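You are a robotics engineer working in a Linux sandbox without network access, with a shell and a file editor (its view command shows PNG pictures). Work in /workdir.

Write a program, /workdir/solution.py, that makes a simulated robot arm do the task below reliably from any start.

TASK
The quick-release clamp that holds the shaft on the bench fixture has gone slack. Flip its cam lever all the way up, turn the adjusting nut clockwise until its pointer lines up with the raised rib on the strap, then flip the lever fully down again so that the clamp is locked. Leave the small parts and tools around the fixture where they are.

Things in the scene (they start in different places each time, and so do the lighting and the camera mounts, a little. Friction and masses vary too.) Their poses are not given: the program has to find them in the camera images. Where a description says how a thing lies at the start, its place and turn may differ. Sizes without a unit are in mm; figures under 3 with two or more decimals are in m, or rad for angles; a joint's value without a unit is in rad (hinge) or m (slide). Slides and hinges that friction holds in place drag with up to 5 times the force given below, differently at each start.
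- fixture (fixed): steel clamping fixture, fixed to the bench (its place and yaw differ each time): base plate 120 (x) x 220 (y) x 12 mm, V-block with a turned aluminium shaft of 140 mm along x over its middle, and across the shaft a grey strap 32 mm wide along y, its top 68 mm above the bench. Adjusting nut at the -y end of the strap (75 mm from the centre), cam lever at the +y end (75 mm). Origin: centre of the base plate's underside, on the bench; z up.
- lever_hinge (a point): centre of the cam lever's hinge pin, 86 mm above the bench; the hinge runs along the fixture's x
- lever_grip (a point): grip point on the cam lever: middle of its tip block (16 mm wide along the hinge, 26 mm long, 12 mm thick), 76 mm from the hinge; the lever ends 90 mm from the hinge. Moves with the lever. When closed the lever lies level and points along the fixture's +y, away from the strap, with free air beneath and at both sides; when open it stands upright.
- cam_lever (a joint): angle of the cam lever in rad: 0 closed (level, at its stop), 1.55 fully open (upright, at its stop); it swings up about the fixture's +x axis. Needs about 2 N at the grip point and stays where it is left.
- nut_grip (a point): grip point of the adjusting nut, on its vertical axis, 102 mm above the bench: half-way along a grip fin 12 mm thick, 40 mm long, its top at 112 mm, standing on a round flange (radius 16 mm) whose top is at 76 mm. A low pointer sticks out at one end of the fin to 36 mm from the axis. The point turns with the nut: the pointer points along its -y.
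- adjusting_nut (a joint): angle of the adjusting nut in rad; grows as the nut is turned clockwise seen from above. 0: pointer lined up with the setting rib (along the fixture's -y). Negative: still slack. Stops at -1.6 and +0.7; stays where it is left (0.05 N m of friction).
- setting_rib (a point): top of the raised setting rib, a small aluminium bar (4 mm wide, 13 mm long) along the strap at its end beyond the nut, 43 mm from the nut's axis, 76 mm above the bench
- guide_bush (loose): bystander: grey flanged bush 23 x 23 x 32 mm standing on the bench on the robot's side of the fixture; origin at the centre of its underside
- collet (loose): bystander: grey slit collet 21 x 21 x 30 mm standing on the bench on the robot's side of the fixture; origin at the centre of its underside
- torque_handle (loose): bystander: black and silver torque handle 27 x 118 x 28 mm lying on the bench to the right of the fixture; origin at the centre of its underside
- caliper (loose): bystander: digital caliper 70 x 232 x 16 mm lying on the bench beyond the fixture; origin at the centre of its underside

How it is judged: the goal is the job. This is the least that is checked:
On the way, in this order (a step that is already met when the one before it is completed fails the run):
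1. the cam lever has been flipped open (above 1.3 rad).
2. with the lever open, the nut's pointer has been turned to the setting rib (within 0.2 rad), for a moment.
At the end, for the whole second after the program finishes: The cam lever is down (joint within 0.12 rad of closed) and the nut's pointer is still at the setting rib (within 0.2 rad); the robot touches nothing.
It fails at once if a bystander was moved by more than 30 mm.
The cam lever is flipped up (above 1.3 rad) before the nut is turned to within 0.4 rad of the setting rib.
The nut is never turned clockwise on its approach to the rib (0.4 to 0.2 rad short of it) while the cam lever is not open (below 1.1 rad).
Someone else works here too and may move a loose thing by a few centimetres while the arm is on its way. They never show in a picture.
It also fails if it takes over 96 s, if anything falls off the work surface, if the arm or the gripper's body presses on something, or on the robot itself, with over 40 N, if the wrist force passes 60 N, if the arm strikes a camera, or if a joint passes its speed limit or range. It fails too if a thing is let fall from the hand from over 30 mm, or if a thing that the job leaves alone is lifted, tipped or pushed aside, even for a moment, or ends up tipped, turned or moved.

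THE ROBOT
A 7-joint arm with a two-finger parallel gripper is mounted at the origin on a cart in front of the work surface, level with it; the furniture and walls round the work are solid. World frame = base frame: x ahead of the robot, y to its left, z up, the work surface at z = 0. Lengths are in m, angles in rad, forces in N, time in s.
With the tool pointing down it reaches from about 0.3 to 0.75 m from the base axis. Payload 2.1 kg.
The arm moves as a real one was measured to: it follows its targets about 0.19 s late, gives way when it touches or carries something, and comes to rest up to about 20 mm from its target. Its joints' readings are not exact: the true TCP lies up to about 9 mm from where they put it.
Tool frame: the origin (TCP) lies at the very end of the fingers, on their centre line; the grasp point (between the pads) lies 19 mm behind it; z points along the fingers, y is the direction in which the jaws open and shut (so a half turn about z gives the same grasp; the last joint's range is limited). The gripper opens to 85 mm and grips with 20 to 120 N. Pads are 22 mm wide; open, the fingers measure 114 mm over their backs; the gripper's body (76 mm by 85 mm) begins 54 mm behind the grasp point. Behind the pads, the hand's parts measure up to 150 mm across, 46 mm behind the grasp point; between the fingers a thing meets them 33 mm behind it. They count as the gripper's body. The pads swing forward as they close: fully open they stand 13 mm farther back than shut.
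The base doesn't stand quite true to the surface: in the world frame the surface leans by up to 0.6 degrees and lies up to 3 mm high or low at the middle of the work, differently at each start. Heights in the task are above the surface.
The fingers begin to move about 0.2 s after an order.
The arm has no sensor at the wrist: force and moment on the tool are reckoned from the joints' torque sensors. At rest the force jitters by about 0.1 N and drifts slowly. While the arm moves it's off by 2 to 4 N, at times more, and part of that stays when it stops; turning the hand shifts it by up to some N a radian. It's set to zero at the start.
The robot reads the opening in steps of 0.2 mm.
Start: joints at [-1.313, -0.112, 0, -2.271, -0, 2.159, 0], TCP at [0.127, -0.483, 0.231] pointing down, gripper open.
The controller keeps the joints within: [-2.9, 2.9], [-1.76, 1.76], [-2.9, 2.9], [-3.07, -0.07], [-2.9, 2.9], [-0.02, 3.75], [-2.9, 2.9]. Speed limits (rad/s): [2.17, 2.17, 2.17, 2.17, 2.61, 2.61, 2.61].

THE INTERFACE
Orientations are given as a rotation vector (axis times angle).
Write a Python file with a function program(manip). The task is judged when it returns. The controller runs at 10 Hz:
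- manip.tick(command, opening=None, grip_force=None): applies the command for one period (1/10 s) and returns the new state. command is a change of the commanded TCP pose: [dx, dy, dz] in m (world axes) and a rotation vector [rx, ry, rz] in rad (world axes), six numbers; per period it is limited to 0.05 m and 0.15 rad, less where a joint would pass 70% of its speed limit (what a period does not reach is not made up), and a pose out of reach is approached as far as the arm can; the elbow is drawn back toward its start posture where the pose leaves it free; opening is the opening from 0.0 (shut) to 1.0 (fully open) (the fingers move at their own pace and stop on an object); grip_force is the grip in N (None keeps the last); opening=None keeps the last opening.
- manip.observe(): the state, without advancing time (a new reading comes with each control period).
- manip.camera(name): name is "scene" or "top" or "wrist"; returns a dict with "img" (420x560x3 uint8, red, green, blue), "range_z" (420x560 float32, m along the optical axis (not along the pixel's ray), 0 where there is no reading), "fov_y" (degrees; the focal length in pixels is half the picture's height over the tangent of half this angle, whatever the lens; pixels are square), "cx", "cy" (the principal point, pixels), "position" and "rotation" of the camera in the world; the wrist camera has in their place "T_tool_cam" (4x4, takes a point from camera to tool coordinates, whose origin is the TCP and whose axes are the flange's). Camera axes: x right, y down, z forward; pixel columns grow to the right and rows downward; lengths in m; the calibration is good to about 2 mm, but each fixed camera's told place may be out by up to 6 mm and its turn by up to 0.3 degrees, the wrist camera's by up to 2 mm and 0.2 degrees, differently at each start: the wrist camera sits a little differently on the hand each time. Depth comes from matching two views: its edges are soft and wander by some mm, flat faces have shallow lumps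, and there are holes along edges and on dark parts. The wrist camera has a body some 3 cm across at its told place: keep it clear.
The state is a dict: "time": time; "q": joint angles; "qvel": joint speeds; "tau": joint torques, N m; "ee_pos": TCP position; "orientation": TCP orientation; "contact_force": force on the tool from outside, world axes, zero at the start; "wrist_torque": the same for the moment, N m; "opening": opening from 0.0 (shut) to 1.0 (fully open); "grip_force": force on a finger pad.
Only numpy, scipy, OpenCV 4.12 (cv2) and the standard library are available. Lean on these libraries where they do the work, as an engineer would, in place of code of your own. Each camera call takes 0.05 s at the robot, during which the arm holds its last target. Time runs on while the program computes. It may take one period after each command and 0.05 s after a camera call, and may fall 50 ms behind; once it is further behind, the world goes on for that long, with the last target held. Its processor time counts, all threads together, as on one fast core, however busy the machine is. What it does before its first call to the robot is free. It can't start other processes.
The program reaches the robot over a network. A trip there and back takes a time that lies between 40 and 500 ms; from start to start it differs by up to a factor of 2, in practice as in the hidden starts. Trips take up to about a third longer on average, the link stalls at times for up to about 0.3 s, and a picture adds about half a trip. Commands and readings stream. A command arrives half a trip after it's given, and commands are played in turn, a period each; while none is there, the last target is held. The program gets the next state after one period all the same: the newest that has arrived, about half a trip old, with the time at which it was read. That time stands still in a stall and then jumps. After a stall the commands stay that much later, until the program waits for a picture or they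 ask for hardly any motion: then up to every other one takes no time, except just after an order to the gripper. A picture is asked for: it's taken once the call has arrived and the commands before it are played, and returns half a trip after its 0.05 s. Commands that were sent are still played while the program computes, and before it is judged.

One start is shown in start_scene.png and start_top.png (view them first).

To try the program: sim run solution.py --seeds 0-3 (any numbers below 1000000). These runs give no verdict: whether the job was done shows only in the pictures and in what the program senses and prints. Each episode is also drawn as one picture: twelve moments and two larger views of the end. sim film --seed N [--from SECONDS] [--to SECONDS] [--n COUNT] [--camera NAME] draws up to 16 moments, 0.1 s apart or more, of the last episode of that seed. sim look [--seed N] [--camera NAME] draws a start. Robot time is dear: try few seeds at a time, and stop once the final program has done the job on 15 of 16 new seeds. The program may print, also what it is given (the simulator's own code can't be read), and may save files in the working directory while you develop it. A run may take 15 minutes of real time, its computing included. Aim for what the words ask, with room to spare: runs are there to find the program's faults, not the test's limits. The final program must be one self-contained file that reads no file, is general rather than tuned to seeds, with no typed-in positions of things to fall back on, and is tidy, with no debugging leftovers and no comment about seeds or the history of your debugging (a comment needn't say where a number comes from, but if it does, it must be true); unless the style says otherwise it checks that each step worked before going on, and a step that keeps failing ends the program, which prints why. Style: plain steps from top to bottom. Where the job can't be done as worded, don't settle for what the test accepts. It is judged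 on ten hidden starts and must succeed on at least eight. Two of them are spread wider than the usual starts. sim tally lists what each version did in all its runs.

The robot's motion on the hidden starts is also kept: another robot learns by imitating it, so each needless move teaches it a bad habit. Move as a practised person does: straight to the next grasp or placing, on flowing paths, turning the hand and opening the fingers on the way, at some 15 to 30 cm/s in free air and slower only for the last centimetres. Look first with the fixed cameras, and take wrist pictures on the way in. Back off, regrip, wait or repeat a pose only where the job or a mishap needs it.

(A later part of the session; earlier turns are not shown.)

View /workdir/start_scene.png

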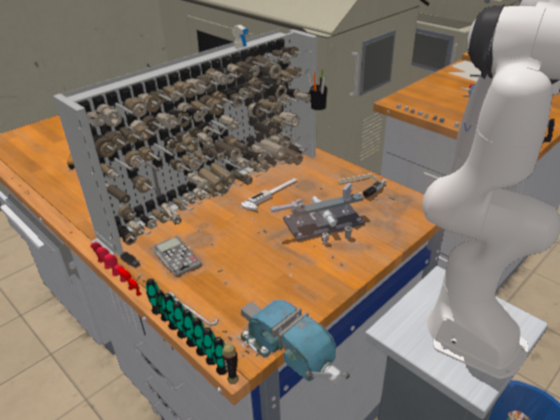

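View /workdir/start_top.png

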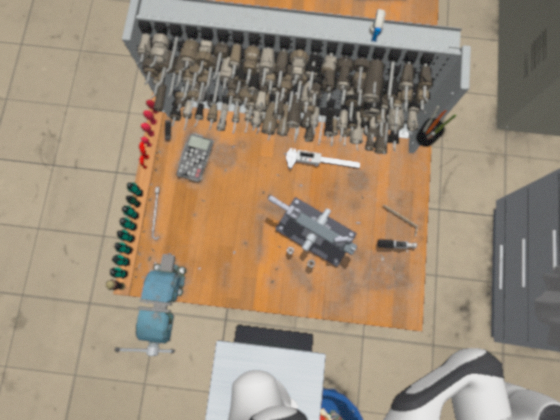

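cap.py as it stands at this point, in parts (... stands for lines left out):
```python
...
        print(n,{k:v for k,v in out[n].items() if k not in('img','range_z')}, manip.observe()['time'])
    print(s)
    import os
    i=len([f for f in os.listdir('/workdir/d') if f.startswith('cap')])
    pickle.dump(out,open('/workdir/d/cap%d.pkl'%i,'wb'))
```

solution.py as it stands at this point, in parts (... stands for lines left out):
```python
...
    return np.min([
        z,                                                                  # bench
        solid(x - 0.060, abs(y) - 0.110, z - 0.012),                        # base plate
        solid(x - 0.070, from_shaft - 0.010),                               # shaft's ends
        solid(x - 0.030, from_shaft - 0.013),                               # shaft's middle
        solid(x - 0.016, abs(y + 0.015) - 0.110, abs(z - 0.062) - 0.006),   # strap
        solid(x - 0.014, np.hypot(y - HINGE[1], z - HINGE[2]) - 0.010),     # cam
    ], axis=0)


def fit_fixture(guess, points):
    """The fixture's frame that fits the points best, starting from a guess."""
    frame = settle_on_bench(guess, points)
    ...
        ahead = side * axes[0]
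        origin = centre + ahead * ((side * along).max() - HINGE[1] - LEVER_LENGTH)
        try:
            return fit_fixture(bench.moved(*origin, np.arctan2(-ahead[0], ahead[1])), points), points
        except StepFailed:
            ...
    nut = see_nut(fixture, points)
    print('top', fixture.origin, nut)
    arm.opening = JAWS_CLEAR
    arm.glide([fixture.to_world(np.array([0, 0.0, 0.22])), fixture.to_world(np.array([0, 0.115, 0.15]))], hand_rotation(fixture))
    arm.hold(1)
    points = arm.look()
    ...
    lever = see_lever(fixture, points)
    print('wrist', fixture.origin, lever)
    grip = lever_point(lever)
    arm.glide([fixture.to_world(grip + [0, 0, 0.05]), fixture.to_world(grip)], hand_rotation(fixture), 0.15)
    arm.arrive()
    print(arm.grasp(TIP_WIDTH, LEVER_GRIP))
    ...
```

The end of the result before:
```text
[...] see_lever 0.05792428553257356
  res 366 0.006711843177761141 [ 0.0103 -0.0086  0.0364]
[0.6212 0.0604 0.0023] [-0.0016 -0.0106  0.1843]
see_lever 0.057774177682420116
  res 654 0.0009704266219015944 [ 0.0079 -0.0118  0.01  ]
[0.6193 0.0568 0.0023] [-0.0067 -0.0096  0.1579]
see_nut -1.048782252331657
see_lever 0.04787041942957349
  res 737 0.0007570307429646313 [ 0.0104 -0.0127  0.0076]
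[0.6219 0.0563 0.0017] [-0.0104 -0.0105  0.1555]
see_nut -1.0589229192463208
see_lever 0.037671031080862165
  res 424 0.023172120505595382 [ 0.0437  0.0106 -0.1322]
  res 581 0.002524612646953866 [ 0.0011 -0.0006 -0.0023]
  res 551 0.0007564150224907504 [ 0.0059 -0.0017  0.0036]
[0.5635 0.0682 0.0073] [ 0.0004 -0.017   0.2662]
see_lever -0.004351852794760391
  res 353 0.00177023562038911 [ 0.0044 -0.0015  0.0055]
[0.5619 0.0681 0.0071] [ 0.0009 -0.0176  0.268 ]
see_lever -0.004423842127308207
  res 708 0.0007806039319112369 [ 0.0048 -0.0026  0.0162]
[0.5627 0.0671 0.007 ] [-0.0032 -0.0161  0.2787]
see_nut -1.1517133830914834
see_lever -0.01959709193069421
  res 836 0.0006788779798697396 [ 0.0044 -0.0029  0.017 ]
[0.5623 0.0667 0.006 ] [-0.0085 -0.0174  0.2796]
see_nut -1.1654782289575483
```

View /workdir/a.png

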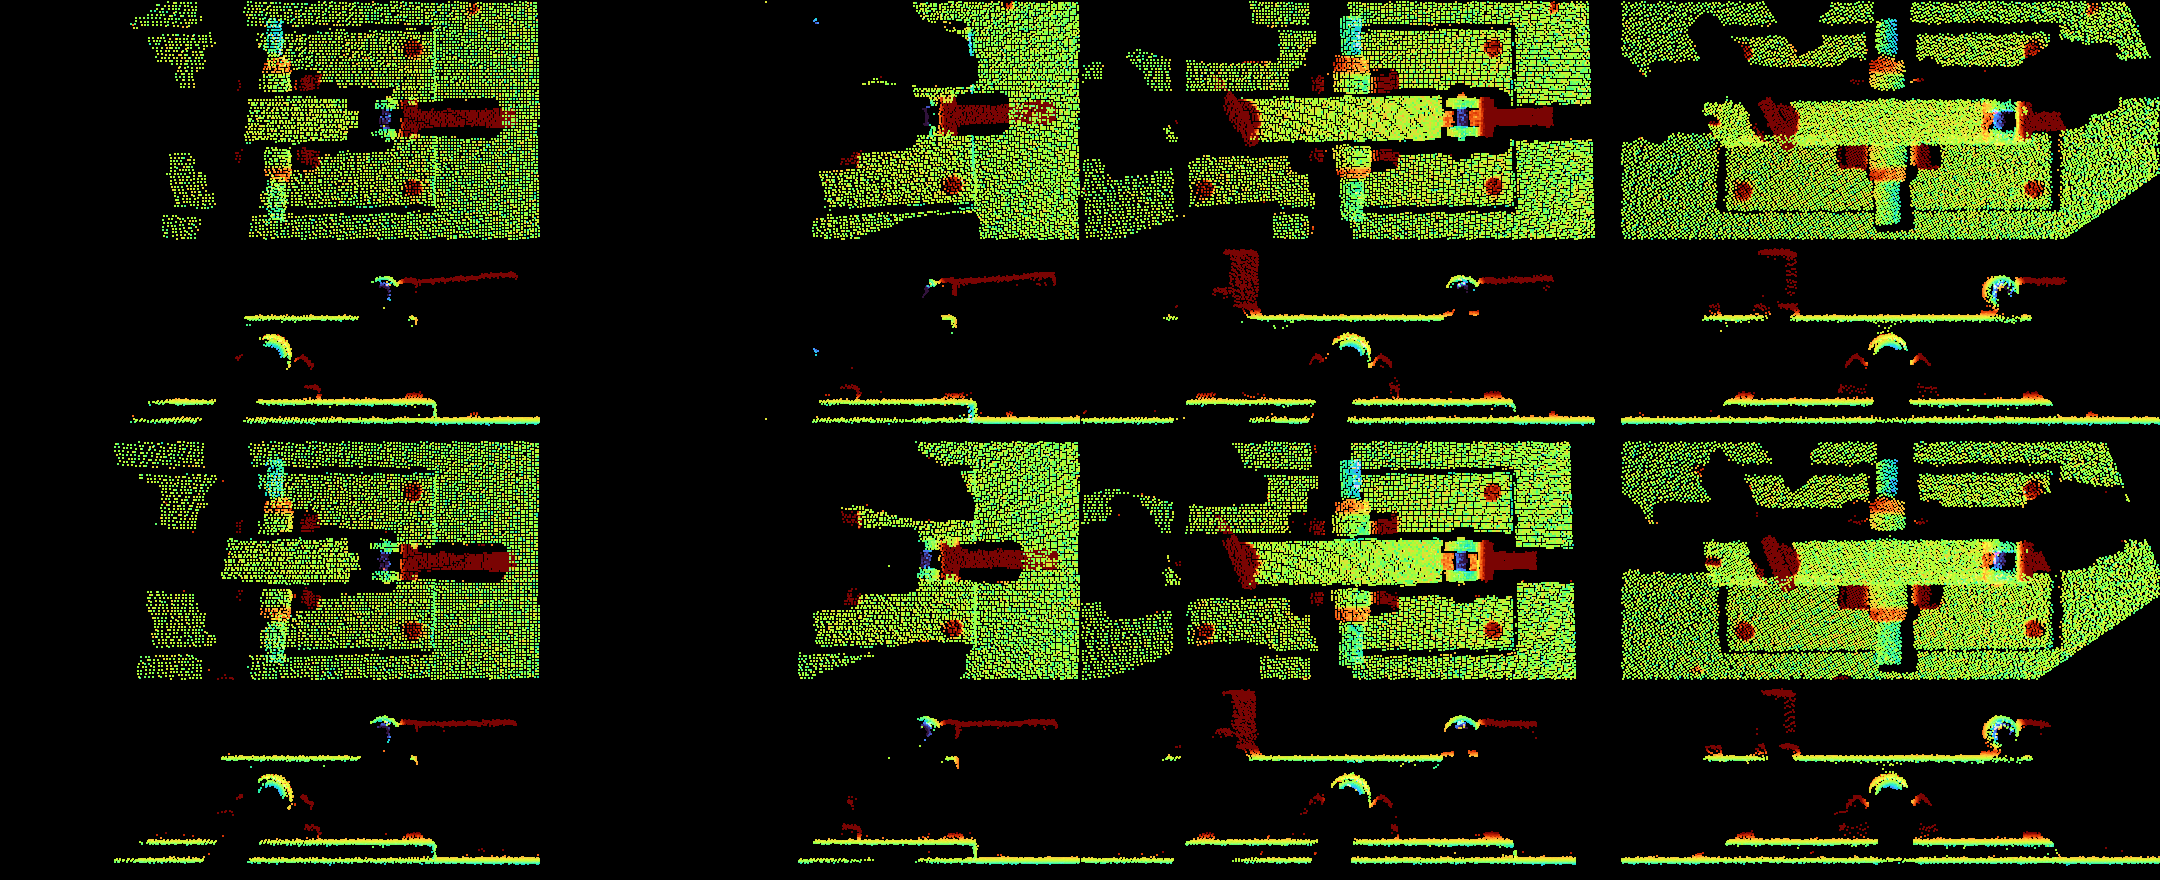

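```bash
cd /workdir; sed -i 's/x - 0.070, from_shaft - 0.010/x - 0.070, from_shaft - 0.009/; s/x - 0.030, from_shaft/x - 0.035, from_shaft/; s/np.array(\[0, 0.0, 0.22\])), fixture.to_world(np.array(\[0, 0.115, 0.15\]))/np.array([0, -0.1, 0.21])), fixture.to_world(np.array([0, 0.07, 0.16]))/; s/grip + \[0, 0, 0.05\]/grip + [0, 0, 0.075]/' solution.py
cat > hook.py <<'E'

_program=program
def program(manip):
    import pickle,os,sys
    log=[];pics=[];fits=[]
    g=globals();ff=g['fit_fixture']
    def fit(*a):
        f=ff(*a);fits.append((len(log),f.origin,f.rotation.as_rotvec()));return f
    g['fit_fixture']=fit
    class M:
        def observe(s): return manip.observe()
        def camera(s,n):
            c=manip.camera(n);pics.append((len(log),n,c,manip.observe()));return c
        def tick(s,c,o=None,f=None):
            st=manip.tick(c,o,f);fr=sys._getframe(1);a=fr.f_locals['self'];names=[]
            while fr.f_code.co_name!='program': names.append(fr.f_code.co_name);fr=fr.f_back
            log.append((a.goal.origin,a.goal.rotation.as_rotvec(),a.trim.copy(),st,'/'.join(names[:0:-1])));return st
    try: _program(M())
    finally:
        g['fit_fixture']=ff
        i=len([f for f in os.listdir('/workdir/d') if f.startswith('run')])
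        pickle.dump(dict(log=log,pics=pics,fits=fits),open('/workdir/d/run%d.pkl'%i,'wb'));print('log',i)
E
cat > show.py <<'E'
import sys,pickle
from solution import *
d=pickle.load(open(f'd/run{sys.argv[1]}.pkl','rb'));t0=float(sys.argv[2]);t1=float(sys.argv[3])
f=Frame(d['fits'][1][1],Rotation.from_rotvec(d['fits'][1][2]))
F=lambda v:' '.join('%6.1f'%x for x in v)
for p,r,tr,s,n in d['log']:
    if not t0<s['time']<t1: continue
    g=f.to_local(p);e=f.to_local(s['ee_pos']);M=f.rotation.inv();h=e+PAD_DEPTH-HINGE
    print('%5.2f'%s['time'],F(g*1e3),'|',F((e-g)*1e3),'|',F(M.apply(tr)*1e3),'|',' '.join('%4d'%x for x in M.apply((Rotation.from_rotvec(s['orientation'])*Rotation.from_rotvec(r).inv()).as_rotvec())*1e3),'|',F(M.apply(s['contact_force'])),'| %.1f %.0f a%.2f r%.0f'%(s['opening']*85,s['grip_force'],np.arctan2(h[2],h[1]),np.hypot(h[1],h[2])*1e3),n)
E
cat solution.py hook.py > dev.py; sim run dev.py --seeds 0; python3 show.py 0 2.5 100
```

```text
seed 0: ran (28.91 s, 0.07 s of it while the program computed)
  peaks (forces smoothed over 0.04 s; joint_speed as a share of its limit): {'wrist_N': 11.99, 'joint_speed': 0.51}
  printed:
    top [0.55703897 0.06862821 0.00524235] -1.2023217558745793
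    wrist [0.5619415  0.06567097 0.00732409] -0.003968572238985622
    True
    lever 1.3775609346857527
    wrist [0.56230504 0.06699613 0.00489665] -1.1401442835845668
    True
    nut 0.00022133625033537996
    True
    lever -0.01451951738373263
    lever 0.0014793352881604033
    log 0
seed 0 drawn, picture: /workdir/pics/film_9_0.png
1 run
 2.56  -90.8  -88.2  193.5 |  -87.2  -56.5   14.4 |    0.4   -1.3   -0.8 |  -11   14   15 |   -0.8   -0.2   -0.4 | 51.0 0 a2.57 r261 glide
 2.67  -72.3  -68.3  190.1 |  -82.7  -58.3   14.9 |    1.7   -3.2   -1.5 |   -9   10   13 |   -1.4    0.6   -1.0 | 51.0 0 a2.54 r244 glide
 2.77  -54.8  -47.6  186.3 |  -79.5  -63.0   15.6 |    2.9   -5.2   -2.1 |   -9    9   12 |   -0.9    0.6   -1.2 | 51.0 0 a2.51 r229 glide
 2.87  -38.7  -25.9  182.1 |  -75.5  -68.5   16.3 |    4.2   -6.8   -2.6 |  -10   10   12 |   -2.0   -0.9   -0.5 | 51.0 0 a2.48 r214 glide
 2.97  -24.3   -3.1  177.4 |  -70.3  -74.5   17.1 |    5.6   -8.1   -3.1 |  -11   11   12 |   -0.5    0.4   -0.3 | 51.0 0 a2.45 r199 glide
 3.07  -12.7   20.5  172.0 |  -63.1  -80.6   18.2 |    6.9   -8.9   -3.5 |  -11   11   12 |    0.9   -0.8   -1.1 | 51.0 0 a2.40 r183 glide
 3.17   -5.3   42.1  166.8 |  -51.1  -81.9   18.3 |    8.0   -9.3   -3.7 |  -11   12   12 |   -1.2   -0.4   -0.4 | 51.0 0 a2.34 r165 glide
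 3.27   -2.1   58.5  162.5 |  -39.1  -79.9   17.8 |    8.7   -9.5   -3.8 |  -11   12   12 |   -1.0   -0.3    0.7 | 51.0 0 a2.28 r149 glide
 3.38   -1.3   68.2  159.9 |  -24.1  -66.1   14.1 |    8.8  -10.1   -3.6 |   -8   13   12 |   -1.0   -0.8   -0.5 | 51.0 0 a2.17 r129 glide
 3.48   -1.2   72.1  158.8 |  -13.0  -47.3    8.9 |    8.9  -10.0   -3.3 |   -5   14   13 |   -1.0    1.1    0.3 | 51.0 0 a2.03 r112 glide
 3.56   -1.2   72.5  158.7 |   -6.8  -30.5    3.9 |    9.0   -9.5   -2.9 |   -1   16   15 |   -0.6    0.4   -1.3 | 51.0 0 a1.90 r101 glide
 3.67   -1.2   72.5  158.7 |   -2.7  -13.8   -1.6 |    9.2   -9.1   -2.3 |    2   19   16 |   -0.9    1.5   -1.2 | 51.0 0 a1.75 r91 hold
 4.06   -1.2   73.1  158.6 |    0.3  -10.2   -3.8 |    9.4   -9.0   -1.4 |   -2   19   14 |   -1.3    1.9   -0.6 | 51.0 0 a1.71 r89 glide
 4.16   -1.1   77.5  157.5 |    0.5  -15.1   -2.6 |    9.2   -8.8   -0.4 |   -2   20   13 |   -1.3    1.5   -0.7 | 51.0 0 a1.71 r89 glide
 4.25   -0.9   87.3  154.7 |    0.4  -24.9    0.2 |    9.1   -7.8    0.4 |   -1   21   13 |   -1.0    1.8   -0.8 | 51.0 0 a1.71 r89 glide
 4.34   -0.7  100.6  149.6 |    0.5  -38.2    5.3 |    9.0   -6.1    1.1 |   -1   22   13 |   -1.4    1.5   -1.4 | 51.0 0 a1.71 r89 glide
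 4.46   -0.6  113.6  142.6 |    0.5  -49.0   12.1 |    8.8   -4.4    1.7 |   -3   24   15 |   -0.6   -0.4   -1.0 | 51.0 0 a1.69 r88 glide
 4.56   -0.4  125.2  133.6 |    0.7  -53.7   20.7 |    8.6   -3.0    2.4 |   -3   26   15 |   -0.5   -1.0   -0.8 | 51.0 0 a1.61 r87 glide
 4.64   -0.2  135.0  122.6 |    1.4  -53.0   31.0 |    8.4   -2.8    3.1 |   -2   26   15 |   -1.7   -1.5   -0.8 | 51.0 0 a1.49 r87 glide
 4.75   -0.1  142.5  109.8 |    2.7  -42.5   40.7 |    8.0   -2.5    3.4 |    0   24   14 |   -0.9   -1.2   -0.6 | 51.0 0 a1.28 r87 glide
 4.86   -0.1  147.4   96.2 |    3.5  -29.5   48.1 |    7.5   -2.5    2.9 |    4   23   14 |   -1.0   -0.5   -0.5 | 51.0 0 a1.06 r88 glide
 4.95   -0.0  149.9   83.8 |    3.7  -20.2   52.3 |    6.8   -3.0    1.9 |    5   23   14 |   -0.6    1.0   -0.9 | 51.0 0 a0.90 r88 glide
 5.05   -0.0  150.8   74.6 |    3.5  -12.1   50.0 |    6.1   -4.1    1.1 |    4   22   14 |   -0.3    0.4    0.7 | 51.0 0 a0.74 r86 glide
 5.15   -0.0  151.0   69.1 |    3.2   -6.9   41.9 |    5.4   -5.2    0.5 |    4   22   13 |   -2.1    0.5    0.5 | 51.0 0 a0.57 r82 glide
 5.25   -0.0  151.0   67.0 |    2.6   -4.2   29.5 |    4.9   -5.9    0.3 |    3   22   13 |   -1.4   -0.3   -0.1 | 51.0 0 a0.39 r78 glide
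 5.35    0.0  151.0   66.7 |    1.9   -3.7   16.5 |    4.4   -6.0    0.1 |    4   23   13 |   -0.6    1.7   -0.2 | 51.0 0 a0.22 r74 glide
 5.46    0.0  151.0   66.7 |    1.3   -4.6    5.8 |    4.1   -5.7   -0.0 |    5   25   12 |   -1.1   -0.0   -0.4 | 51.0 0 a0.08 r72 arrive/hold
 5.56    0.0  151.0   66.7 |    1.2   -5.9    0.4 |    3.9   -5.0   -0.0 |    4   26   10 |   -0.6    0.4   -0.7 | 51.0 0 a0.00 r70 arrive/hold
 5.65    0.0  151.0   66.7 |    1.3   -6.8   -1.3 |    3.7   -4.0    0.0 |    2   26   10 |   -1.2    0.8   -0.6 | 51.0 0 a-0.02 r69 arrive/hold
 5.75    0.0  151.0   66.7 |    1.5   -7.1   -1.7 |    3.4   -2.8    0.3 |    0   25   11 |   -0.5    0.3   -0.2 | 51.0 0 a-0.03 r69 arrive/hold
 5.84    0.0  151.0   66.7 |    1.6   -6.7   -2.1 |    3.2   -1.6    0.6 |   -3   25   12 |   -0.4    0.6   -0.5 | 51.0 0 a-0.03 r69 arrive/hold
 5.95    0.0  151.0   66.7 |    1.6   -6.1   -2.5 |    2.9   -0.5    0.9 |   -6   24   15 |   -0.3   -0.1   -0.8 | 51.0 0 a-0.04 r70 arrive/hold
 6.05    0.0  151.0   66.7 |    1.6   -5.4   -2.8 |    2.6    0.6    1.3 |   -9   24   18 |   -0.7    0.4   -0.6 | 51.0 0 a-0.04 r71 arrive/hold
 6.14    0.0  151.0   66.7 |    1.5   -4.5   -3.1 |    2.4    1.5    1.8 |  -10   24   19 |   -0.3    0.5   -1.1 | 51.0 0 a-0.05 r72 arrive/hold
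 6.25    0.0  151.0   66.7 |    1.3   -3.2   -3.5 |    2.1    2.3    2.3 |  -11   24   19 |   -0.1   -0.0   -1.5 | 51.0 0 a-0.05 r73 arrive/hold
 6.36    0.0  151.0   66.7 |    1.0   -1.9   -3.8 |    1.9    2.8    2.9 |  -11   24   18 |    0.3    0.1   -1.3 | 51.0 0 a-0.06 r74 arrive/hold
 6.45    0.0  151.0   66.7 |    0.8   -0.9   -4.0 |    1.7    3.1    3.6 |  -11   24   17 |    0.1    0.1   -0.9 | 51.0 0 a-0.06 r75 arrive/hold
 6.56    0.0  151.0   66.7 |    0.6    0.2   -4.3 |    1.6    3.3    4.3 |  -11   25   16 |   -0.3   -0.2   -1.1 | 51.0 0 a-0.06 r76 arrive/hold
 6.65    0.0  151.0   66.7 |    0.6    0.8   -4.2 |    1.5    3.2    5.0 |  -11   25   15 |   -0.2    0.1   -1.0 | 51.0 0 a-0.06 r77 arrive/hold
 6.75    0.0  151.0   66.7 |    0.7    1.3   -3.7 |    1.4    3.1    5.7 |  -11   24   13 |   -0.0    0.7   -0.9 | 51.0 0 a-0.05 r77 arrive/hold
 6.85    0.0  151.0   66.7 |    1.0    1.6   -3.0 |    1.3    2.9    6.3 |  -11   23   11 |   -0.5    0.8   -1.7 | 51.0 0 a-0.04 r78 arrive/hold
 6.95    0.0  151.0   66.7 |    1.3    1.8   -2.2 |    1.1    2.6    6.8 |  -12   22    9 |   -1.0    1.2   -1.2 | 51.0 0 a-0.03 r78 arrive/hold
 7.05    0.0  151.0   66.7 |    1.6    1.8   -1.4 |    0.9    2.3    7.2 |  -12   21    7 |   -1.3    0.8   -1.8 | 51.0 0 a-0.02 r78 arrive/hold
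 7.15    0.0  151.0   66.7 |    2.0    1.7   -0.7 |    0.6    2.0    7.4 |  -12   19    5 |   -1.5    1.4   -1.5 | 51.0 0 a-0.01 r78 grasp/hold
 7.24    0.0  151.0   66.7 |    2.2    1.5   -0.2 |    0.6    2.0    7.4 |  -13   19    3 |   -0.4    1.7   -2.1 | 51.0 0 a-0.01 r78 grasp/hold
 7.34    0.0  151.0   66.7 |    2.4    1.3    0.3 |    0.6    2.0    7.4 |  -13   18    1 |   -0.8    0.9   -2.2 | 51.0 0 a-0.00 r77 grasp/hold
 7.45    0.0  151.0   66.7 |    2.6    1.1    0.6 |    0.6    2.0    7.4 |  -13   17    0 |   -0.5    0.5   -2.4 | 47.4 0 a0.00 r77 grasp/hold
 7.56    0.0  151.0   66.7 |    2.7    1.0    0.8 |    0.6    2.0    7.4 |  -14   17   -2 |   -0.0    0.9   -2.1 | 31.7 0 a0.01 r77 grasp/hold
 7.65    0.0  151.0   66.7 |    0.1    1.1    0.4 |    0.6    2.0    7.4 |  -14   23   -4 |   -9.4   -0.3    7.3 | 17.9 5 a0.00 r77 grasp/hold
 7.76    0.0  151.0   66.7 |   -1.5    1.0    1.5 |    0.6    2.0    7.4 |  -16   24   -1 |    1.9    1.6   -5.0 | 15.3 39 a0.02 r77 grasp/hold
 7.86   -0.0  151.0   67.1 |   -1.5    1.0    1.1 |    0.6    2.0    7.4 |  -15   24    0 |    1.6    1.2   -4.0 | 15.3 39 a0.01 r77 swing_lever
 7.95   -0.0  150.9   70.1 |   -1.5    1.1   -2.1 |    0.6    2.0    7.4 |  -15   24    0 |    1.6    1.3   -3.8 | 15.3 39 a0.01 r77 swing_lever
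 8.06    0.0  150.4   76.9 |   -1.5    1.7   -8.9 |    0.6    2.0    7.4 |  -16   24    0 |    1.7    1.3   -3.5 | 15.3 39 a0.01 r77 swing_lever
 8.15    0.0  148.5   86.2 |   -1.5    3.5  -18.3 |    0.6    2.0    7.4 |  -16   24    0 |    1.7    1.5   -3.1 | 15.3 39 a0.01 r77 swing_lever
 8.25    0.0  145.5   95.5 |   -1.5    6.6  -27.6 |    0.6    2.0    7.4 |  -15   24    0 |    2.1    1.3   -5.4 | 15.3 39 a0.01 r77 swing_lever
 8.34    0.0  141.2  104.4 |   -1.3   10.9  -36.0 |    0.6    2.0    7.4 |  -14   23    0 |   -0.0    1.3   -6.5 | 15.3 38 a0.02 r77 swing_lever
 8.45   -0.0  135.8  112.6 |   -1.1   16.2  -42.7 |    0.6    2.0    7.4 |  -11   22    0 |   -1.6    2.2   -9.7 | 15.3 38 a0.04 r77 swing_lever
 8.54   -0.0  129.4  120.1 |   -1.0   22.3  -47.5 |    0.6    2.0    7.4 |   -7   22    0 |   -1.3    3.6  -10.7 | 15.3 38 a0.07 r77 swing_lever
 8.66    0.0  122.1  126.7 |   -0.9   28.6  -46.7 |    0.6    2.0    7.4 |   -4   22    1 |   -3.3    4.0  -10.2 | 15.3 38 a0.17 r77 swing_lever
 8.75    0.0  114.0  132.2 |   -0.8   34.5  -43.9 |    0.6    2.0    7.4 |   -3   21    2 |   -1.9    5.4  -10.1 | 15.3 38 a0.28 r77 swing_lever
 8.85    0.0  105.2  136.7 |   -0.6   39.2  -38.4 |    0.6    2.0    7.4 |   -3   19    4 |   -2.8    6.1   -8.7 | 15.3 38 a0.42 r76 swing_lever
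 8.94    0.0   96.1  140.0 |   -0.5   43.4  -33.1 |    0.6    2.0    7.4 |   -3   17    5 |   -4.2    5.8   -8.2 | 15.3 39 a0.55 r76 swing_lever
 9.05   -0.0   88.0  141.9 |   -0.3   45.0  -26.4 |    0.6    2.0    7.4 |   -3   15    6 |   -4.9    6.0   -8.6 | 15.3 39 a0.70 r76 swing_lever
 9.16    0.0   81.8  142.7 |   -0.2   44.4  -20.5 |    0.6    2.0    7.4 |   -2   14    6 |   -3.3    8.2   -6.8 | 15.3 40 a0.82 r75 swing_lever
 9.25    0.0   78.2  142.9 |   -0.2   42.2  -16.1 |    0.6    2.0    7.4 |    0   13    7 |   -4.2    8.5   -4.8 | 15.3 41 a0.92 r75 swing_lever
 9.35    0.0   76.7  143.0 |   -0.1   37.2  -11.8 |    0.6    2.0    7.4 |    0   12    6 |   -2.6    9.1   -4.7 | 15.3 41 a1.03 r75 swing_lever
 9.45    0.0   76.6  143.0 |   -0.1   31.3   -8.6 |    0.6    2.0    7.4 |    2   11    6 |   -4.9    9.3   -4.3 | 15.3 42 a1.12 r75 swing_lever
 9.56    0.0   76.6  143.0 |   -0.1   26.5   -6.5 |    0.6    2.0    7.4 |    3   11    5 |   -4.5    8.8   -4.0 | 15.3 42 a1.19 r75 swing_lever/hold
 9.64    0.0   76.6  143.0 |   -0.1   24.5   -5.7 |    0.6    2.0    7.4 |    3   11    5 |   -4.8    8.3   -3.5 | 15.3 42 a1.22 r75 swing_lever/hold
 9.75    0.0   76.6  143.0 |   -0.1   23.8   -5.4 |    0.6    2.0    7.4 |    3   10    5 |   -5.3    7.9   -3.3 | 15.3 42 a1.23 r75 swing_lever/hold
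 9.86    0.0   76.6  143.0 |   -0.1   23.8   -5.4 |    0.6    2.0    7.4 |    3   10    5 |   -5.4    8.0   -3.4 | 15.3 42 a1.23 r75 swing_lever/hold
 9.96    0.0   76.6  143.0 |   -0.1   23.8   -5.4 |    0.6    2.0    7.4 |    3   10    5 |   -5.1    7.7   -3.1 | 15.3 42 a1.23 r75 swing_lever/hold
10.05    0.0   74.7  143.0 |   -0.1   25.7   -5.5 |    0.6    2.0    7.4 |    3   10    5 |   -5.2    7.8   -3.3 | 15.3 42 a1.23 r75 swing_lever
10.15   -0.0   72.8  143.0 |   -0.1   27.6   -5.4 |    0.6    2.0    7.4 |    3   10    5 |   -5.1    7.9   -3.2 | 15.3 42 a1.23 r75 swing_lever
10.25   -0.0   70.9  142.9 |   -0.1   29.5   -5.3 |    0.6    2.0    7.4 |    3   10    5 |   -5.3    8.3   -2.9 | 15.3 42 a1.23 r75 swing_lever
10.35    0.0   69.0  142.8 |   -0.1   31.2   -5.2 |    0.6    2.0    7.4 |    4   10    5 |   -5.3    8.7   -2.7 | 15.3 42 a1.23 r75 swing_lever
10.45    0.0   67.1  142.6 |   -0.1   32.7   -4.9 |    0.6    2.0    7.4 |    5   10    5 |   -5.2    9.5   -2.4 | 15.3 42 a1.23 r75 swing_lever
10.56    0.0   65.2  142.4 |   -0.1   33.4   -4.2 |    0.6    2.0    7.4 |    6   10    5 |   -5.5   10.2   -1.8 | 15.3 42 a1.25 r75 swing_lever
10.65   -0.0   63.3  142.1 |   -0.1   34.0   -3.5 |    0.6    2.0    7.4 |    6   10    5 |   -4.9    9.8   -1.2 | 15.3 42 a1.27 r75 swing_lever
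10.75   -0.0   61.5  141.8 |   -0.0   34.4   -2.8 |    0.6    2.0    7.4 |    6   10    6 |   -5.5   10.6   -0.7 | 15.3 43 a1.29 r75 swing_lever
10.85   -0.0   61.5  141.8 |   -0.0   32.9   -2.4 |    0.6    2.0    7.4 |    7   10    6 |   -5.5   11.2    0.0 | 15.3 43 a1.31 r75 swing_lever/hold
10.95   -0.0   61.5  141.8 |   -0.0   31.3   -1.9 |    0.6    2.0    7.4 |    7   10    6 |   -5.3   11.3   -0.3 | 15.3 43 a1.33 r75 swing_lever/hold
11.04   -0.0   61.5  141.8 |   -0.0   29.9   -1.6 |    0.6    2.0    7.4 |    7   10    6 |   -5.3   11.1   -0.5 | 15.3 43 a1.35 r75 swing_lever/hold
11.15   -0.0   61.5  141.8 |   -0.0   28.7   -1.3 |    0.6    2.0    7.4 |    7    9    5 |   -5.9   10.6   -1.1 | 15.3 43 a1.37 r75 swing_lever/hold
11.25   -0.0   61.5  141.8 |   -0.0   28.4   -1.2 |    0.6    2.0    7.4 |    8    9    5 |   -6.0   10.8   -1.3 | 15.3 43 a1.37 r75 swing_lever/hold
11.35   -0.0   76.6  143.0 |   -0.0   13.3   -2.4 |    0.6    2.0    7.4 |    8    9    5 |   -6.0   10.9   -1.3 | 15.3 43 a1.37 r75 swing_lever/hold
11.45   -0.0   76.6  143.0 |   -0.0   13.3   -2.4 |    0.6    2.0    7.4 |    8    9    5 |   -6.2   11.0   -1.3 | 15.3 43 a1.37 r75 swing_lever/hold
11.55   -0.0   76.6  143.0 |   -0.1   13.4   -2.4 |    0.6    2.0    7.4 |    8    9    5 |   -5.7   10.1   -1.6 | 15.3 43 a1.37 r75 release/hold
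11.66   -0.0   76.6  143.0 |   -0.1   13.9   -2.5 |    0.6    2.0    7.4 |    8    9    6 |   -4.8    6.1   -3.5 | 15.3 43 a1.36 r75 release/hold
11.76   -0.0   76.6  143.0 |   -0.1   13.9   -2.5 |    0.6    2.0    7.4 |    8    9    6 |   -4.7    6.3   -3.6 | 15.3 43 a1.36 r75 release/hold
12.15   -0.0   76.2  143.0 |    0.7    5.8   -0.2 |    0.6    2.0    7.4 |    3    5   -4 |   -0.1    0.7   -1.5 | 51.0 0 a1.48 r76 glide
12.25   -0.0   72.8  142.9 |    0.7    9.1   -0.1 |    0.5    1.1    7.5 |    3    5   -4 |   -0.2    1.0   -1.6 | 51.0 0 a1.48 r76 glide
12.35   -0.0   65.3  142.8 |    0.7   16.6    0.1 |    0.4    0.2    7.5 |    3    5   -4 |   -0.3    1.2   -1.6 | 51.0 0 a1.48 r76 glide
12.43   -0.0   54.9  142.6 |    0.7   26.9    0.3 |    0.2   -0.8    7.5 |    3    5   -4 |   -0.3    1.7   -1.6 | 51.0 0 a1.48 r76 glide
12.53   -0.0   44.1  142.3 |    0.7   36.0    0.5 |    0.1   -1.6    7.5 |    2    5   -7 |    0.5    2.4   -1.3 | 51.0 0 a1.50 r76 glide
12.64   -0.0   33.3  142.1 |    0.7   40.6    0.7 |   -0.0   -2.2    7.6 |    1    5  -68 |   -0.1    2.8   -0.7 | 51.0 0 a1.59 r76 glide
12.74    0.0   22.4  141.9 |    0.4   41.2    0.9 |   -0.1   -2.2    7.6 |    0    5 -184 |    0.3    2.6   -0.3 | 51.0 0 a1.72 r77 glide
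12.84   -0.0   11.6  141.7 |   -0.2   39.0    1.1 |   -0.2   -2.2    7.6 |   -2    5 -289 |   -0.2    1.3   -0.4 | 51.0 0 a1.88 r80 glide
12.94   -0.0    0.8  141.5 |   -1.0   36.9    1.3 |   -0.2   -2.0    7.5 |   -4    5 -362 |   -0.9    0.4   -0.6 | 51.0 0 a2.03 r84 glide
13.05    0.0  -10.0  141.3 |   -1.9   35.2    1.7 |   -0.0   -1.8    7.4 |   -4    4 -385 |   -0.5    1.4   -0.6 | 51.0 0 a2.15 r91 glide
13.15   -0.0  -20.9  141.1 |   -2.5   35.2    2.5 |    0.3   -1.8    7.3 |   -4    3 -396 |   -1.2    2.0   -1.2 | 51.0 0 a2.24 r98 glide
< truncated lines 118-141 >
....4   -0.4 | 51.0 0 a3.03 r150 grasp/hold
15.93    2.4  -73.3   85.0 |   -0.4   -0.8   -1.4 |    6.0    0.4    0.2 |    2   17   17 |   -8.5   -0.8   -0.5 | 46.4 0 a3.03 r150 grasp/hold
16.03    2.4  -73.3   85.0 |   -0.3   -0.6   -1.5 |    6.0    0.4    0.2 |    2   17   17 |   -8.6   -0.9   -0.5 | 31.7 0 a3.03 r150 grasp/hold
16.13    2.4  -73.3   85.0 |   -0.3   -0.6   -1.5 |    6.0    0.4    0.2 |    2   17   17 |   -8.8   -0.8   -0.5 | 16.7 0 a3.03 r150 grasp/hold
16.23    2.4  -73.3   85.0 |   -0.6   -1.8   -1.2 |    6.0    0.4    0.2 |    2   16   13 |  -11.5   -2.0   -0.5 | 10.9 61 a3.03 r151 grasp/hold
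16.32    2.4  -73.3   85.0 |   -0.7   -1.8   -1.2 |    6.0    0.4    0.2 |    2   17   17 |  -11.9   -1.2    2.2 | 10.9 61 a3.03 r151 
16.40    2.4  -73.3   85.0 |   -0.7   -1.8   -1.2 |    6.0    0.4    0.2 |    2   17   46 |  -11.9   -0.8    1.6 | 10.9 61 a3.03 r151 
16.52    2.4  -73.3   85.0 |   -0.7   -1.8   -1.2 |    6.0    0.4    0.2 |    3   17  112 |  -11.7   -0.9    1.8 | 10.9 61 a3.03 r151 
16.62    2.4  -73.3   85.0 |   -0.7   -1.8   -1.2 |    6.0    0.4    0.2 |    4   17  201 |  -11.9   -0.8    1.6 | 10.9 61 a3.03 r151 
16.73    2.4  -73.3   85.0 |   -0.7   -1.8   -1.2 |    6.0    0.4    0.2 |    5   17  281 |  -12.2   -1.1    1.2 | 10.9 61 a3.03 r151 
16.83    2.4  -73.3   85.0 |   -0.7   -2.0   -1.2 |    6.0    0.4    0.2 |    5   18  325 |  -12.1   -0.6    2.1 | 10.9 61 a3.03 r151 
16.93    2.4  -73.3   85.0 |   -0.8   -2.3   -1.2 |    6.0    0.4    0.2 |    4   18  347 |  -12.8   -1.1    2.9 | 10.9 61 a3.03 r152 
17.02    2.4  -73.3   85.0 |   -0.9   -2.6   -1.2 |    6.0    0.4    0.2 |    3   19  363 |  -14.6    0.6    6.2 | 10.9 61 a3.03 r152 
17.12    2.4  -73.3   85.0 |   -1.1   -2.8   -1.2 |    6.0    0.4    0.2 |    1   20  367 |  -15.0    1.2    7.1 | 10.9 61 a3.03 r152 
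17.23    2.4  -73.3   85.0 |   -1.3   -3.1   -1.1 |    6.0    0.4    0.2 |    1   20  361 |  -14.6    0.8    6.2 | 10.9 61 a3.03 r152 
17.33    2.4  -73.3   85.0 |   -1.6   -3.4   -1.1 |    6.0    0.4    0.2 |    1   20  362 |  -13.7    0.8    5.2 | 10.9 61 a3.03 r153 
17.43    2.4  -73.3   85.0 |   -1.9   -3.6   -1.1 |    6.0    0.4    0.2 |    1   21  368 |  -13.7    0.5    5.8 | 10.9 61 a3.03 r153 
17.52    2.4  -73.3   85.0 |   -2.2   -3.8   -1.1 |    6.0    0.4    0.2 |    1   21  354 |  -13.9    0.7    4.4 | 10.9 61 a3.03 r153 
17.63    2.4  -73.3   85.0 |   -2.5   -4.0   -1.1 |    6.0    0.4    0.2 |    0   21  311 |  -13.1    1.9    3.7 | 10.9 61 a3.03 r153 
17.73    2.4  -73.3   85.0 |   -2.8   -4.1   -1.1 |    6.0    0.4    0.2 |    0   21  261 |  -12.1    2.9    5.1 | 10.9 61 a3.03 r153 
17.83    2.4  -73.3   85.0 |   -3.2   -4.2   -1.1 |    6.0    0.4    0.2 |    0   21  185 |  -11.5    2.8    5.9 | 10.9 61 a3.03 r153 
17.93    2.4  -73.3   85.0 |   -3.4   -4.2   -1.0 |    6.0    0.4    0.2 |   -1   21  124 |  -10.3    1.3    5.6 | 10.9 61 a3.03 r153 
18.02    2.4  -73.3   85.0 |   -3.6   -4.2   -1.0 |    6.0    0.4    0.2 |   -1   21   77 |   -9.1    0.5    6.7 | 10.9 61 a3.03 r154 hold
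18.13    2.4  -73.3   85.0 |   -3.7   -4.2   -1.0 |    6.0    0.4    0.2 |   -2   21   48 |   -9.0    1.0    6.4 | 10.9 61 a3.03 r154 hold
18.22    2.4  -73.3   85.0 |   -3.7   -4.2   -1.0 |    6.0    0.4    0.2 |   -2   21   38 |   -9.8    0.3    5.8 | 10.9 61 a3.03 r153 hold
18.33    2.4  -73.3   85.0 |   -3.8   -4.2   -1.0 |    6.0    0.4    0.2 |   -2   21   32 |   -9.6   -0.5    5.6 | 10.9 61 a3.03 r153 hold
18.43    2.4  -73.3   85.0 |   -3.8   -4.2   -1.0 |    6.0    0.4    0.2 |   -2   21   30 |   -9.8   -0.4    5.9 | 10.9 61 a3.03 r153 release/hold
18.52    2.4  -73.3   85.0 |   -3.8   -4.2   -1.0 |    6.0    0.4    0.2 |   -2   21   29 |   -9.7   -0.6    6.2 | 10.9 61 a3.03 r153 release/hold
18.63    2.4  -73.3   85.0 |   -3.8   -4.2   -1.0 |    6.0    0.4    0.2 |   -2   21   28 |   -9.6   -0.5    5.7 | 10.9 61 a3.03 r153 release/hold
19.02    2.4  -72.9   85.9 |   -1.8    1.0   -2.3 |    6.0    0.4    0.2 |    0   20   18 |   -0.4   -1.6   -1.0 | 51.0 0 a3.03 r148 glide
19.12    2.1  -69.3   93.0 |   -1.3   -2.4   -9.3 |    6.3    0.1    0.5 |    0   20   19 |   -0.0   -1.8   -0.9 | 51.0 0 a3.03 r148 glide
19.22    1.5  -57.9  106.7 |   -0.7  -13.8  -23.1 |    6.6   -0.1    0.7 |    0   20   21 |    0.0   -1.5   -1.1 | 51.0 0 a3.03 r148 glide
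19.31    0.9  -37.3  120.6 |    0.2  -34.3  -36.7 |    6.9   -0.4    0.9 |   -1   19   23 |   -0.9   -1.5   -1.7 | 51.0 0 a3.03 r148 glide
19.41    0.5  -13.1  129.9 |    2.9  -56.9  -44.4 |    7.1   -0.7    1.1 |   -1   15   24 |   -1.2   -1.5   -2.5 | 51.0 0 a3.01 r146 glide
19.52    0.2   12.1  135.8 |    8.0  -75.8  -44.3 |    6.9   -1.0    1.3 |   -1    4   23 |    0.0   -1.1   -1.4 | 51.0 0 a2.97 r141 glide
19.61    0.1   37.4  139.2 |   11.8  -89.2  -38.4 |    5.9   -1.1    1.8 |    0    0   22 |    0.4   -0.4   -1.3 | 51.0 0 a2.88 r131 glide
19.72    0.0   59.4  140.9 |   16.0  -88.3  -26.0 |    4.1   -1.7    2.1 |    1   -3   20 |   -1.0   -1.3   -0.8 | 51.0 0 a2.71 r114 glide
19.81    0.0   75.7  141.4 |   18.8  -80.1  -15.7 |    2.3   -1.9    2.7 |    2   -6   20 |   -0.7   -1.2   -0.7 | 51.0 0 a2.50 r99 glide
19.92    0.0   85.4  141.6 |   19.3  -59.0   -7.3 |    0.4   -2.5    3.2 |    4   -8   20 |    0.2   -0.7    0.8 | 51.0 0 a2.20 r83 glide
20.01    0.0   89.2  141.6 |   17.5  -39.1   -4.0 |   -1.6   -3.4    3.3 |    5   -8   20 |   -0.3    1.4   -0.7 | 51.0 0 a1.91 r75 glide
20.12   -0.0   89.6  141.6 |   14.1  -17.9   -2.9 |   -3.4   -3.8    3.6 |    6   -7   19 |   -0.7    1.8   -0.5 | 51.0 0 a1.62 r72 glide
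20.21   -0.0   89.6  141.6 |   11.0   -6.5   -3.0 |   -5.2   -3.7    3.9 |    6   -4   18 |   -0.8    1.0   -0.8 | 51.0 0 a1.46 r72 arrive/hold
20.31   -0.0   89.6  141.6 |    8.1   -1.3   -3.2 |   -6.9   -3.6    4.4 |    6   -1   17 |   -0.5    0.3   -1.0 | 51.0 0 a1.39 r73 arrive/hold
20.40   -0.0   89.6  141.6 |    5.9   -1.0   -3.4 |   -8.3   -3.5    5.0 |    6    0   16 |   -0.2   -1.2   -0.5 | 51.0 0 a1.38 r73 arrive/hold
20.51   -0.0   89.6  141.6 |    3.8   -1.0   -3.2 |   -9.3   -3.5    5.5 |    6    1   16 |    1.3   -0.7   -1.5 | 51.0 0 a1.38 r73 arrive/hold
20.61   -0.0   89.6  141.6 |    2.1   -1.0   -2.8 |   -9.9   -3.5    6.1 |    6    1   16 |    1.5   -0.0   -1.2 | 51.0 0 a1.38 r73 arrive/hold
20.71   -0.0   89.6  141.6 |    0.5   -1.1   -2.2 |  -10.3   -3.3    6.5 |    6    2   16 |    1.6    0.4   -1.9 | 51.0 0 a1.39 r74 arrive/hold
20.80   -0.0   89.6  141.6 |   -0.7   -1.1   -1.5 |  -10.4   -3.1    6.9 |    6    1   16 |    1.0    0.4   -1.0 | 51.0 0 a1.39 r74 grasp/hold
20.91   -0.0   89.6  141.6 |   -1.8   -1.1   -0.8 |  -10.4   -3.1    6.9 |    6    1   16 |    0.4    0.4   -1.4 | 51.0 0 a1.39 r75 grasp/hold
21.01   -0.0   89.6  141.6 |   -2.4   -1.1   -0.1 |  -10.4   -3.1    6.9 |    6    0   16 |    0.4    0.9   -1.2 | 51.0 0 a1.39 r76 grasp/hold
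21.10   -0.0   89.6  141.6 |   -2.7   -1.1    0.3 |  -10.4   -3.1    6.9 |    6    0   16 |    0.3    0.7   -1.1 | 48.6 0 a1.39 r76 grasp/hold
21.21   -0.0   89.6  141.6 |   -2.8   -1.1    0.6 |  -10.4   -3.1    6.9 |    6    0   16 |    0.1    0.7   -1.0 | 32.8 0 a1.39 r76 grasp/hold
21.30   -0.0   89.6  141.6 |   -2.7   -1.1    0.7 |  -10.4   -3.1    6.9 |    6    0   16 |   11.8    1.8   -6.6 | 19.1 6 a1.39 r76 grasp/hold
21.42   -0.0   89.6  141.6 |   -0.4   -1.3    1.1 |  -10.4   -3.1    6.9 |    5   -8   14 |    2.6    1.3   -0.9 | 15.1 43 a1.40 r77 grasp/hold
21.51    0.0   90.0  141.5 |   -0.4   -1.7    1.2 |  -10.4   -3.1    6.9 |    5   -8   13 |    2.5    1.9   -1.2 | 15.1 43 a1.40 r77 swing_lever
21.62   -0.0   92.8  140.9 |   -0.4   -4.5    1.8 |  -10.4   -3.1    6.9 |    5   -8   13 |    2.6    1.8   -1.3 | 15.1 43 a1.40 r77 swing_lever
21.72    0.0   99.1  139.1 |   -0.4  -10.8    3.7 |  -10.4   -3.1    6.9 |    5   -8   13 |    2.9    1.8   -1.4 | 15.1 43 a1.40 r77 swing_lever
21.82    0.0  107.6  135.6 |   -0.4  -19.3    7.1 |  -10.4   -3.1    6.9 |    5   -8   13 |    2.8    1.6   -1.3 | 15.1 43 a1.40 r77 swing_lever
21.91    0.0  115.9  131.0 |   -0.4  -27.5   11.7 |  -10.4   -3.1    6.9 |    5   -8   12 |    2.6   -0.3   -1.2 | 15.1 43 a1.40 r77 swing_lever
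22.01   -0.0  123.6  125.4 |   -0.5  -34.5   17.2 |  -10.4   -3.1    6.9 |    3   -7   11 |    4.6   -2.3   -2.8 | 15.1 43 a1.39 r77 swing_lever
22.11   -0.0  130.5  118.9 |   -0.6  -40.3   23.4 |  -10.4   -3.1    6.9 |   -3   -7   10 |    5.7   -5.8   -1.4 | 15.1 43 a1.37 r77 swing_lever
22.22    0.0  136.6  111.5 |   -0.7  -44.9   30.4 |  -10.4   -3.1    6.9 |  -12   -7   10 |    6.1   -8.1    0.7 | 15.1 43 a1.35 r77 swing_lever
22.31    0.0  141.7  103.5 |   -0.6  -47.4   37.7 |  -10.4   -3.1    6.9 |  -17   -7    8 |    4.8   -8.5    2.7 | 15.1 43 a1.32 r77 swing_lever
22.41   -0.0  145.7   94.9 |   -0.5  -45.8   44.4 |  -10.4   -3.1    6.9 |  -18   -7    7 |    4.5   -7.8    4.6 | 15.1 43 a1.24 r76 swing_lever
22.51   -0.0  148.6   86.0 |   -0.5  -40.6   49.6 |  -10.4   -3.1    6.9 |  -17   -8    7 |    3.7   -6.5    6.0 | 15.1 42 a1.12 r76 swing_lever
22.61   -0.0  150.2   78.0 |   -0.6  -33.6   52.2 |  -10.4   -3.1    6.9 |  -15   -9    8 |    2.1   -5.8    6.9 | 15.1 40 a0.99 r76 swing_lever
22.71   -0.0  150.8   72.1 |   -0.6  -25.9   51.2 |  -10.4   -3.1    6.9 |  -14  -11    9 |    3.9   -4.3    6.1 | 15.1 38 a0.85 r75 swing_lever
22.80   -0.0  151.0   68.6 |   -0.7  -19.3   47.3 |  -10.4   -3.1    6.9 |  -12  -11   11 |    4.1   -0.6    7.4 | 15.1 37 a0.71 r75 swing_lever
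22.90   -0.0  151.0   67.2 |   -0.8  -13.6   40.1 |  -10.4   -3.1    6.9 |  -10  -12   12 |    3.3    0.2    7.8 | 15.1 36 a0.57 r74 swing_lever
23.01   -0.0  151.0   67.0 |   -0.9   -9.4   31.8 |  -10.4   -3.1    6.9 |   -9  -11   13 |    1.6   -0.6    8.5 | 15.1 36 a0.45 r74 swing_lever
23.12   -0.0  151.0   67.0 |   -0.9   -7.1   25.4 |  -10.4   -3.1    6.9 |   -8   -9   15 |    2.1   -0.4    7.1 | 15.1 35 a0.35 r73 swing_lever/hold
23.20   -0.0  151.0   67.0 |   -1.0   -6.3   22.3 |  -10.4   -3.1    6.9 |   -8   -9   15 |    1.5    1.6    6.2 | 15.1 35 a0.31 r73 swing_lever/hold
23.31   -0.0  151.0   67.0 |   -1.0   -5.9   20.7 |  -10.4   -3.1    6.9 |   -8   -8   15 |    2.1    1.7    6.4 | 15.1 35 a0.29 r73 swing_lever/hold
23.41   -0.0  151.0   67.0 |   -1.0   -5.9   20.6 |  -10.4   -3.1    6.9 |   -8   -8   15 |    2.0    1.5    6.0 | 15.1 35 a0.29 r73 swing_lever/hold
23.51   -0.0  151.0   67.0 |   -1.0   -5.9   20.6 |  -10.4   -3.1    6.9 |   -8   -8   15 |    2.2    1.3    6.2 | 15.1 35 a0.29 r73 swing_lever/hold
23.61    0.0  151.0   65.1 |   -1.0   -5.8   22.5 |  -10.4   -3.1    6.9 |   -8   -8   15 |    2.2    1.3    6.1 | 15.1 35 a0.29 r73 swing_lever
23.72   -0.0  150.9   63.2 |   -1.0   -5.7   24.4 |  -10.4   -3.1    6.9 |   -8   -8   15 |    2.1    1.3    6.1 | 15.1 35 a0.29 r73 swing_lever
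23.81    0.0  150.8   61.3 |   -1.0   -5.6   26.3 |  -10.4   -3.1    6.9 |   -8   -8   15 |    2.0    1.1    6.3 | 15.1 35 a0.29 r73 swing_lever
23.91   -0.0  150.6   59.4 |   -1.0   -5.4   28.1 |  -10.4   -3.1    6.9 |   -8   -8   15 |    1.9    1.0    6.9 | 15.1 35 a0.28 r73 swing_lever
24.00    0.0  150.4   57.5 |   -1.0   -5.1   29.5 |  -10.4   -3.1    6.9 |   -8   -8   16 |    1.4    1.1    6.6 | 15.1 35 a0.28 r73 swing_lever
24.06    0.0  150.1   55.6 |   -1.1   -4.7   30.6 |  -10.4   -3.1    6.9 |   -7   -8   16 |    2.1    0.9    5.6 | 15.1 35 a0.27 r73 swing_lever
24.06   -0.0  149.8   53.8 |   -1.1   -4.4   32.5 |  -10.4   -3.1    6.9 |   -7   -8   16 |    2.1    0.9    5.6 | 15.1 35 a0.27 r73 swing_lever
24.31   -0.0  149.5   51.9 |   -1.1   -3.1   29.1 |  -10.4   -3.1    6.9 |   -7   -8   17 |    2.7    0.1    6.5 | 15.1 35 a0.19 r73 swing_lever
24.42   -0.0  149.5   51.9 |   -1.2   -2.9   27.3 |  -10.4   -3.1    6.9 |   -7   -8   17 |    2.7   -0.1    7.2 | 15.1 35 a0.17 r73 swing_lever/hold
24.52   -0.0  149.5   51.9 |   -1.2   -2.9   26.6 |  -10.4   -3.1    6.9 |   -7   -7   17 |    2.1    0.6    7.1 | 15.1 35 a0.16 r73 swing_lever/hold
24.61   -0.0  149.5   51.9 |   -1.2   -2.8   26.1 |  -10.4   -3.1    6.9 |   -6   -7   17 |    2.5    1.2    7.4 | 15.1 35 a0.15 r72 swing_lever/hold
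24.71   -0.0  149.5   51.9 |   -1.2   -2.7   24.9 |  -10.4   -3.1    6.9 |   -6   -7   18 |    1.6    1.7    7.4 | 15.1 35 a0.14 r72 swing_lever/hold
24.81   -0.0  149.5   51.9 |   -1.2   -2.6   23.3 |  -10.4   -3.1    6.9 |   -6   -7   18 |    1.4    2.5    7.2 | 15.1 35 a0.11 r72 swing_lever/hold
24.91   -0.0  151.0   67.0 |   -1.2   -4.1    6.8 |  -10.4   -3.1    6.9 |   -6   -7   18 |    1.1    2.3    6.9 | 15.1 35 a0.09 r72 swing_lever/hold
25.01   -0.0  151.0   67.0 |   -1.2   -4.1    6.0 |  -10.4   -3.1    6.9 |   -6   -7   18 |    1.5    1.9    6.7 | 15.1 35 a0.08 r72 swing_lever/hold
25.12   -0.0  151.0   67.0 |   -1.2   -4.1    5.9 |  -10.4   -3.1    6.9 |   -7   -7   18 |    1.5    1.6    6.6 | 15.1 35 a0.08 r72 release/hold
25.22   -0.0  151.0   67.0 |   -1.3   -4.1    5.9 |  -10.4   -3.1    6.9 |   -7   -7   18 |    1.6    1.8    6.6 | 15.1 35 a0.08 r72 release/hold
25.32   -0.0  151.0   67.0 |   -1.2   -4.1    5.9 |  -10.4   -3.1    6.9 |   -7   -7   18 |    1.9    1.6    5.5 | 15.1 35 a0.08 r72 release/hold
25.88   -0.0  150.8   67.7 |   -6.1   -4.4    2.0 |  -10.4   -3.1    6.9 |   -9    0   19 |   -0.7    0.9    1.0 | 51.0 0 a0.04 r71 glide
25.99   -0.0  149.5   73.4 |   -6.1   -3.1   -3.8 |   -9.3   -2.3    6.5 |   -9    1   19 |   -0.5    0.7    1.2 | 51.0 0 a0.04 r71 glide
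26.09    0.0  146.6   86.3 |   -6.1   -0.2  -16.7 |   -8.3   -1.5    6.0 |   -9    1   19 |   -0.5    0.7    1.2 | 51.0 0 a0.04 r71 glide
26.19    0.0  142.6  104.2 |   -6.1    3.7  -34.5 |   -7.2   -0.8    5.7 |   -9    0   18 |   -0.7    0.9    1.0 | 51.0 0 a0.04 r71 glide
26.29    0.0  138.5  122.5 |   -5.6    7.3  -51.7 |   -6.2   -0.1    5.9 |   -9    0   18 |   -0.9    1.1   -1.3 | 51.0 0 a0.05 r71 glide
26.40   -0.0  134.9  138.4 |   -5.2    9.2  -61.2 |   -5.2    0.6    6.0 |  -10   -1   15 |   -2.4    0.8   -2.6 | 51.0 0 a0.15 r70 glide
26.50    0.0  132.2  150.1 |   -4.4    9.0  -59.8 |   -4.4    1.4    6.0 |  -13    0   11 |   -2.1    1.2   -1.7 | 51.0 0 a0.34 r70 glide
26.59   -0.0  130.7  157.0 |   -2.9    7.7  -49.7 |   -3.6    2.2    5.9 |  -16    0    6 |   -1.8   -0.0   -2.0 | 51.0 0 a0.57 r75 glide
26.70   -0.0  130.1  159.7 |   -1.3    5.3  -31.0 |   -3.1    2.7    6.0 |  -17   -3    0 |   -1.0    1.2   -1.4 | 51.0 0 a0.80 r86 glide
26.80   -0.0  130.0  160.0 |   -0.9    3.5  -15.1 |   -2.9    3.1    5.8 |  -18   -7   -2 |   -0.0   -0.2   -0.3 | 51.0 0 a0.93 r97 glide
26.90   -0.0  130.0  160.0 |   -1.0    2.6   -4.4 |   -2.7    3.0    5.9 |  -19  -10   -4 |   -1.4   -0.2   -0.9 | 51.0 0 a0.99 r106 hold
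26.92   -0.0  130.0  160.0 |   -1.0    2.5   -3.2 |   -2.6    2.8    5.7 |  -19  -10   -4 |   -1.0    0.1   -1.4 | 51.0 0 a1.00 r107 hold
26.92   -0.0  130.0  160.0 |   -1.0    2.5   -3.2 |   -2.4    2.5    5.7 |  -19  -10   -4 |   -1.0    0.1   -1.4 | 51.0 0 a1.00 r107 hold
```

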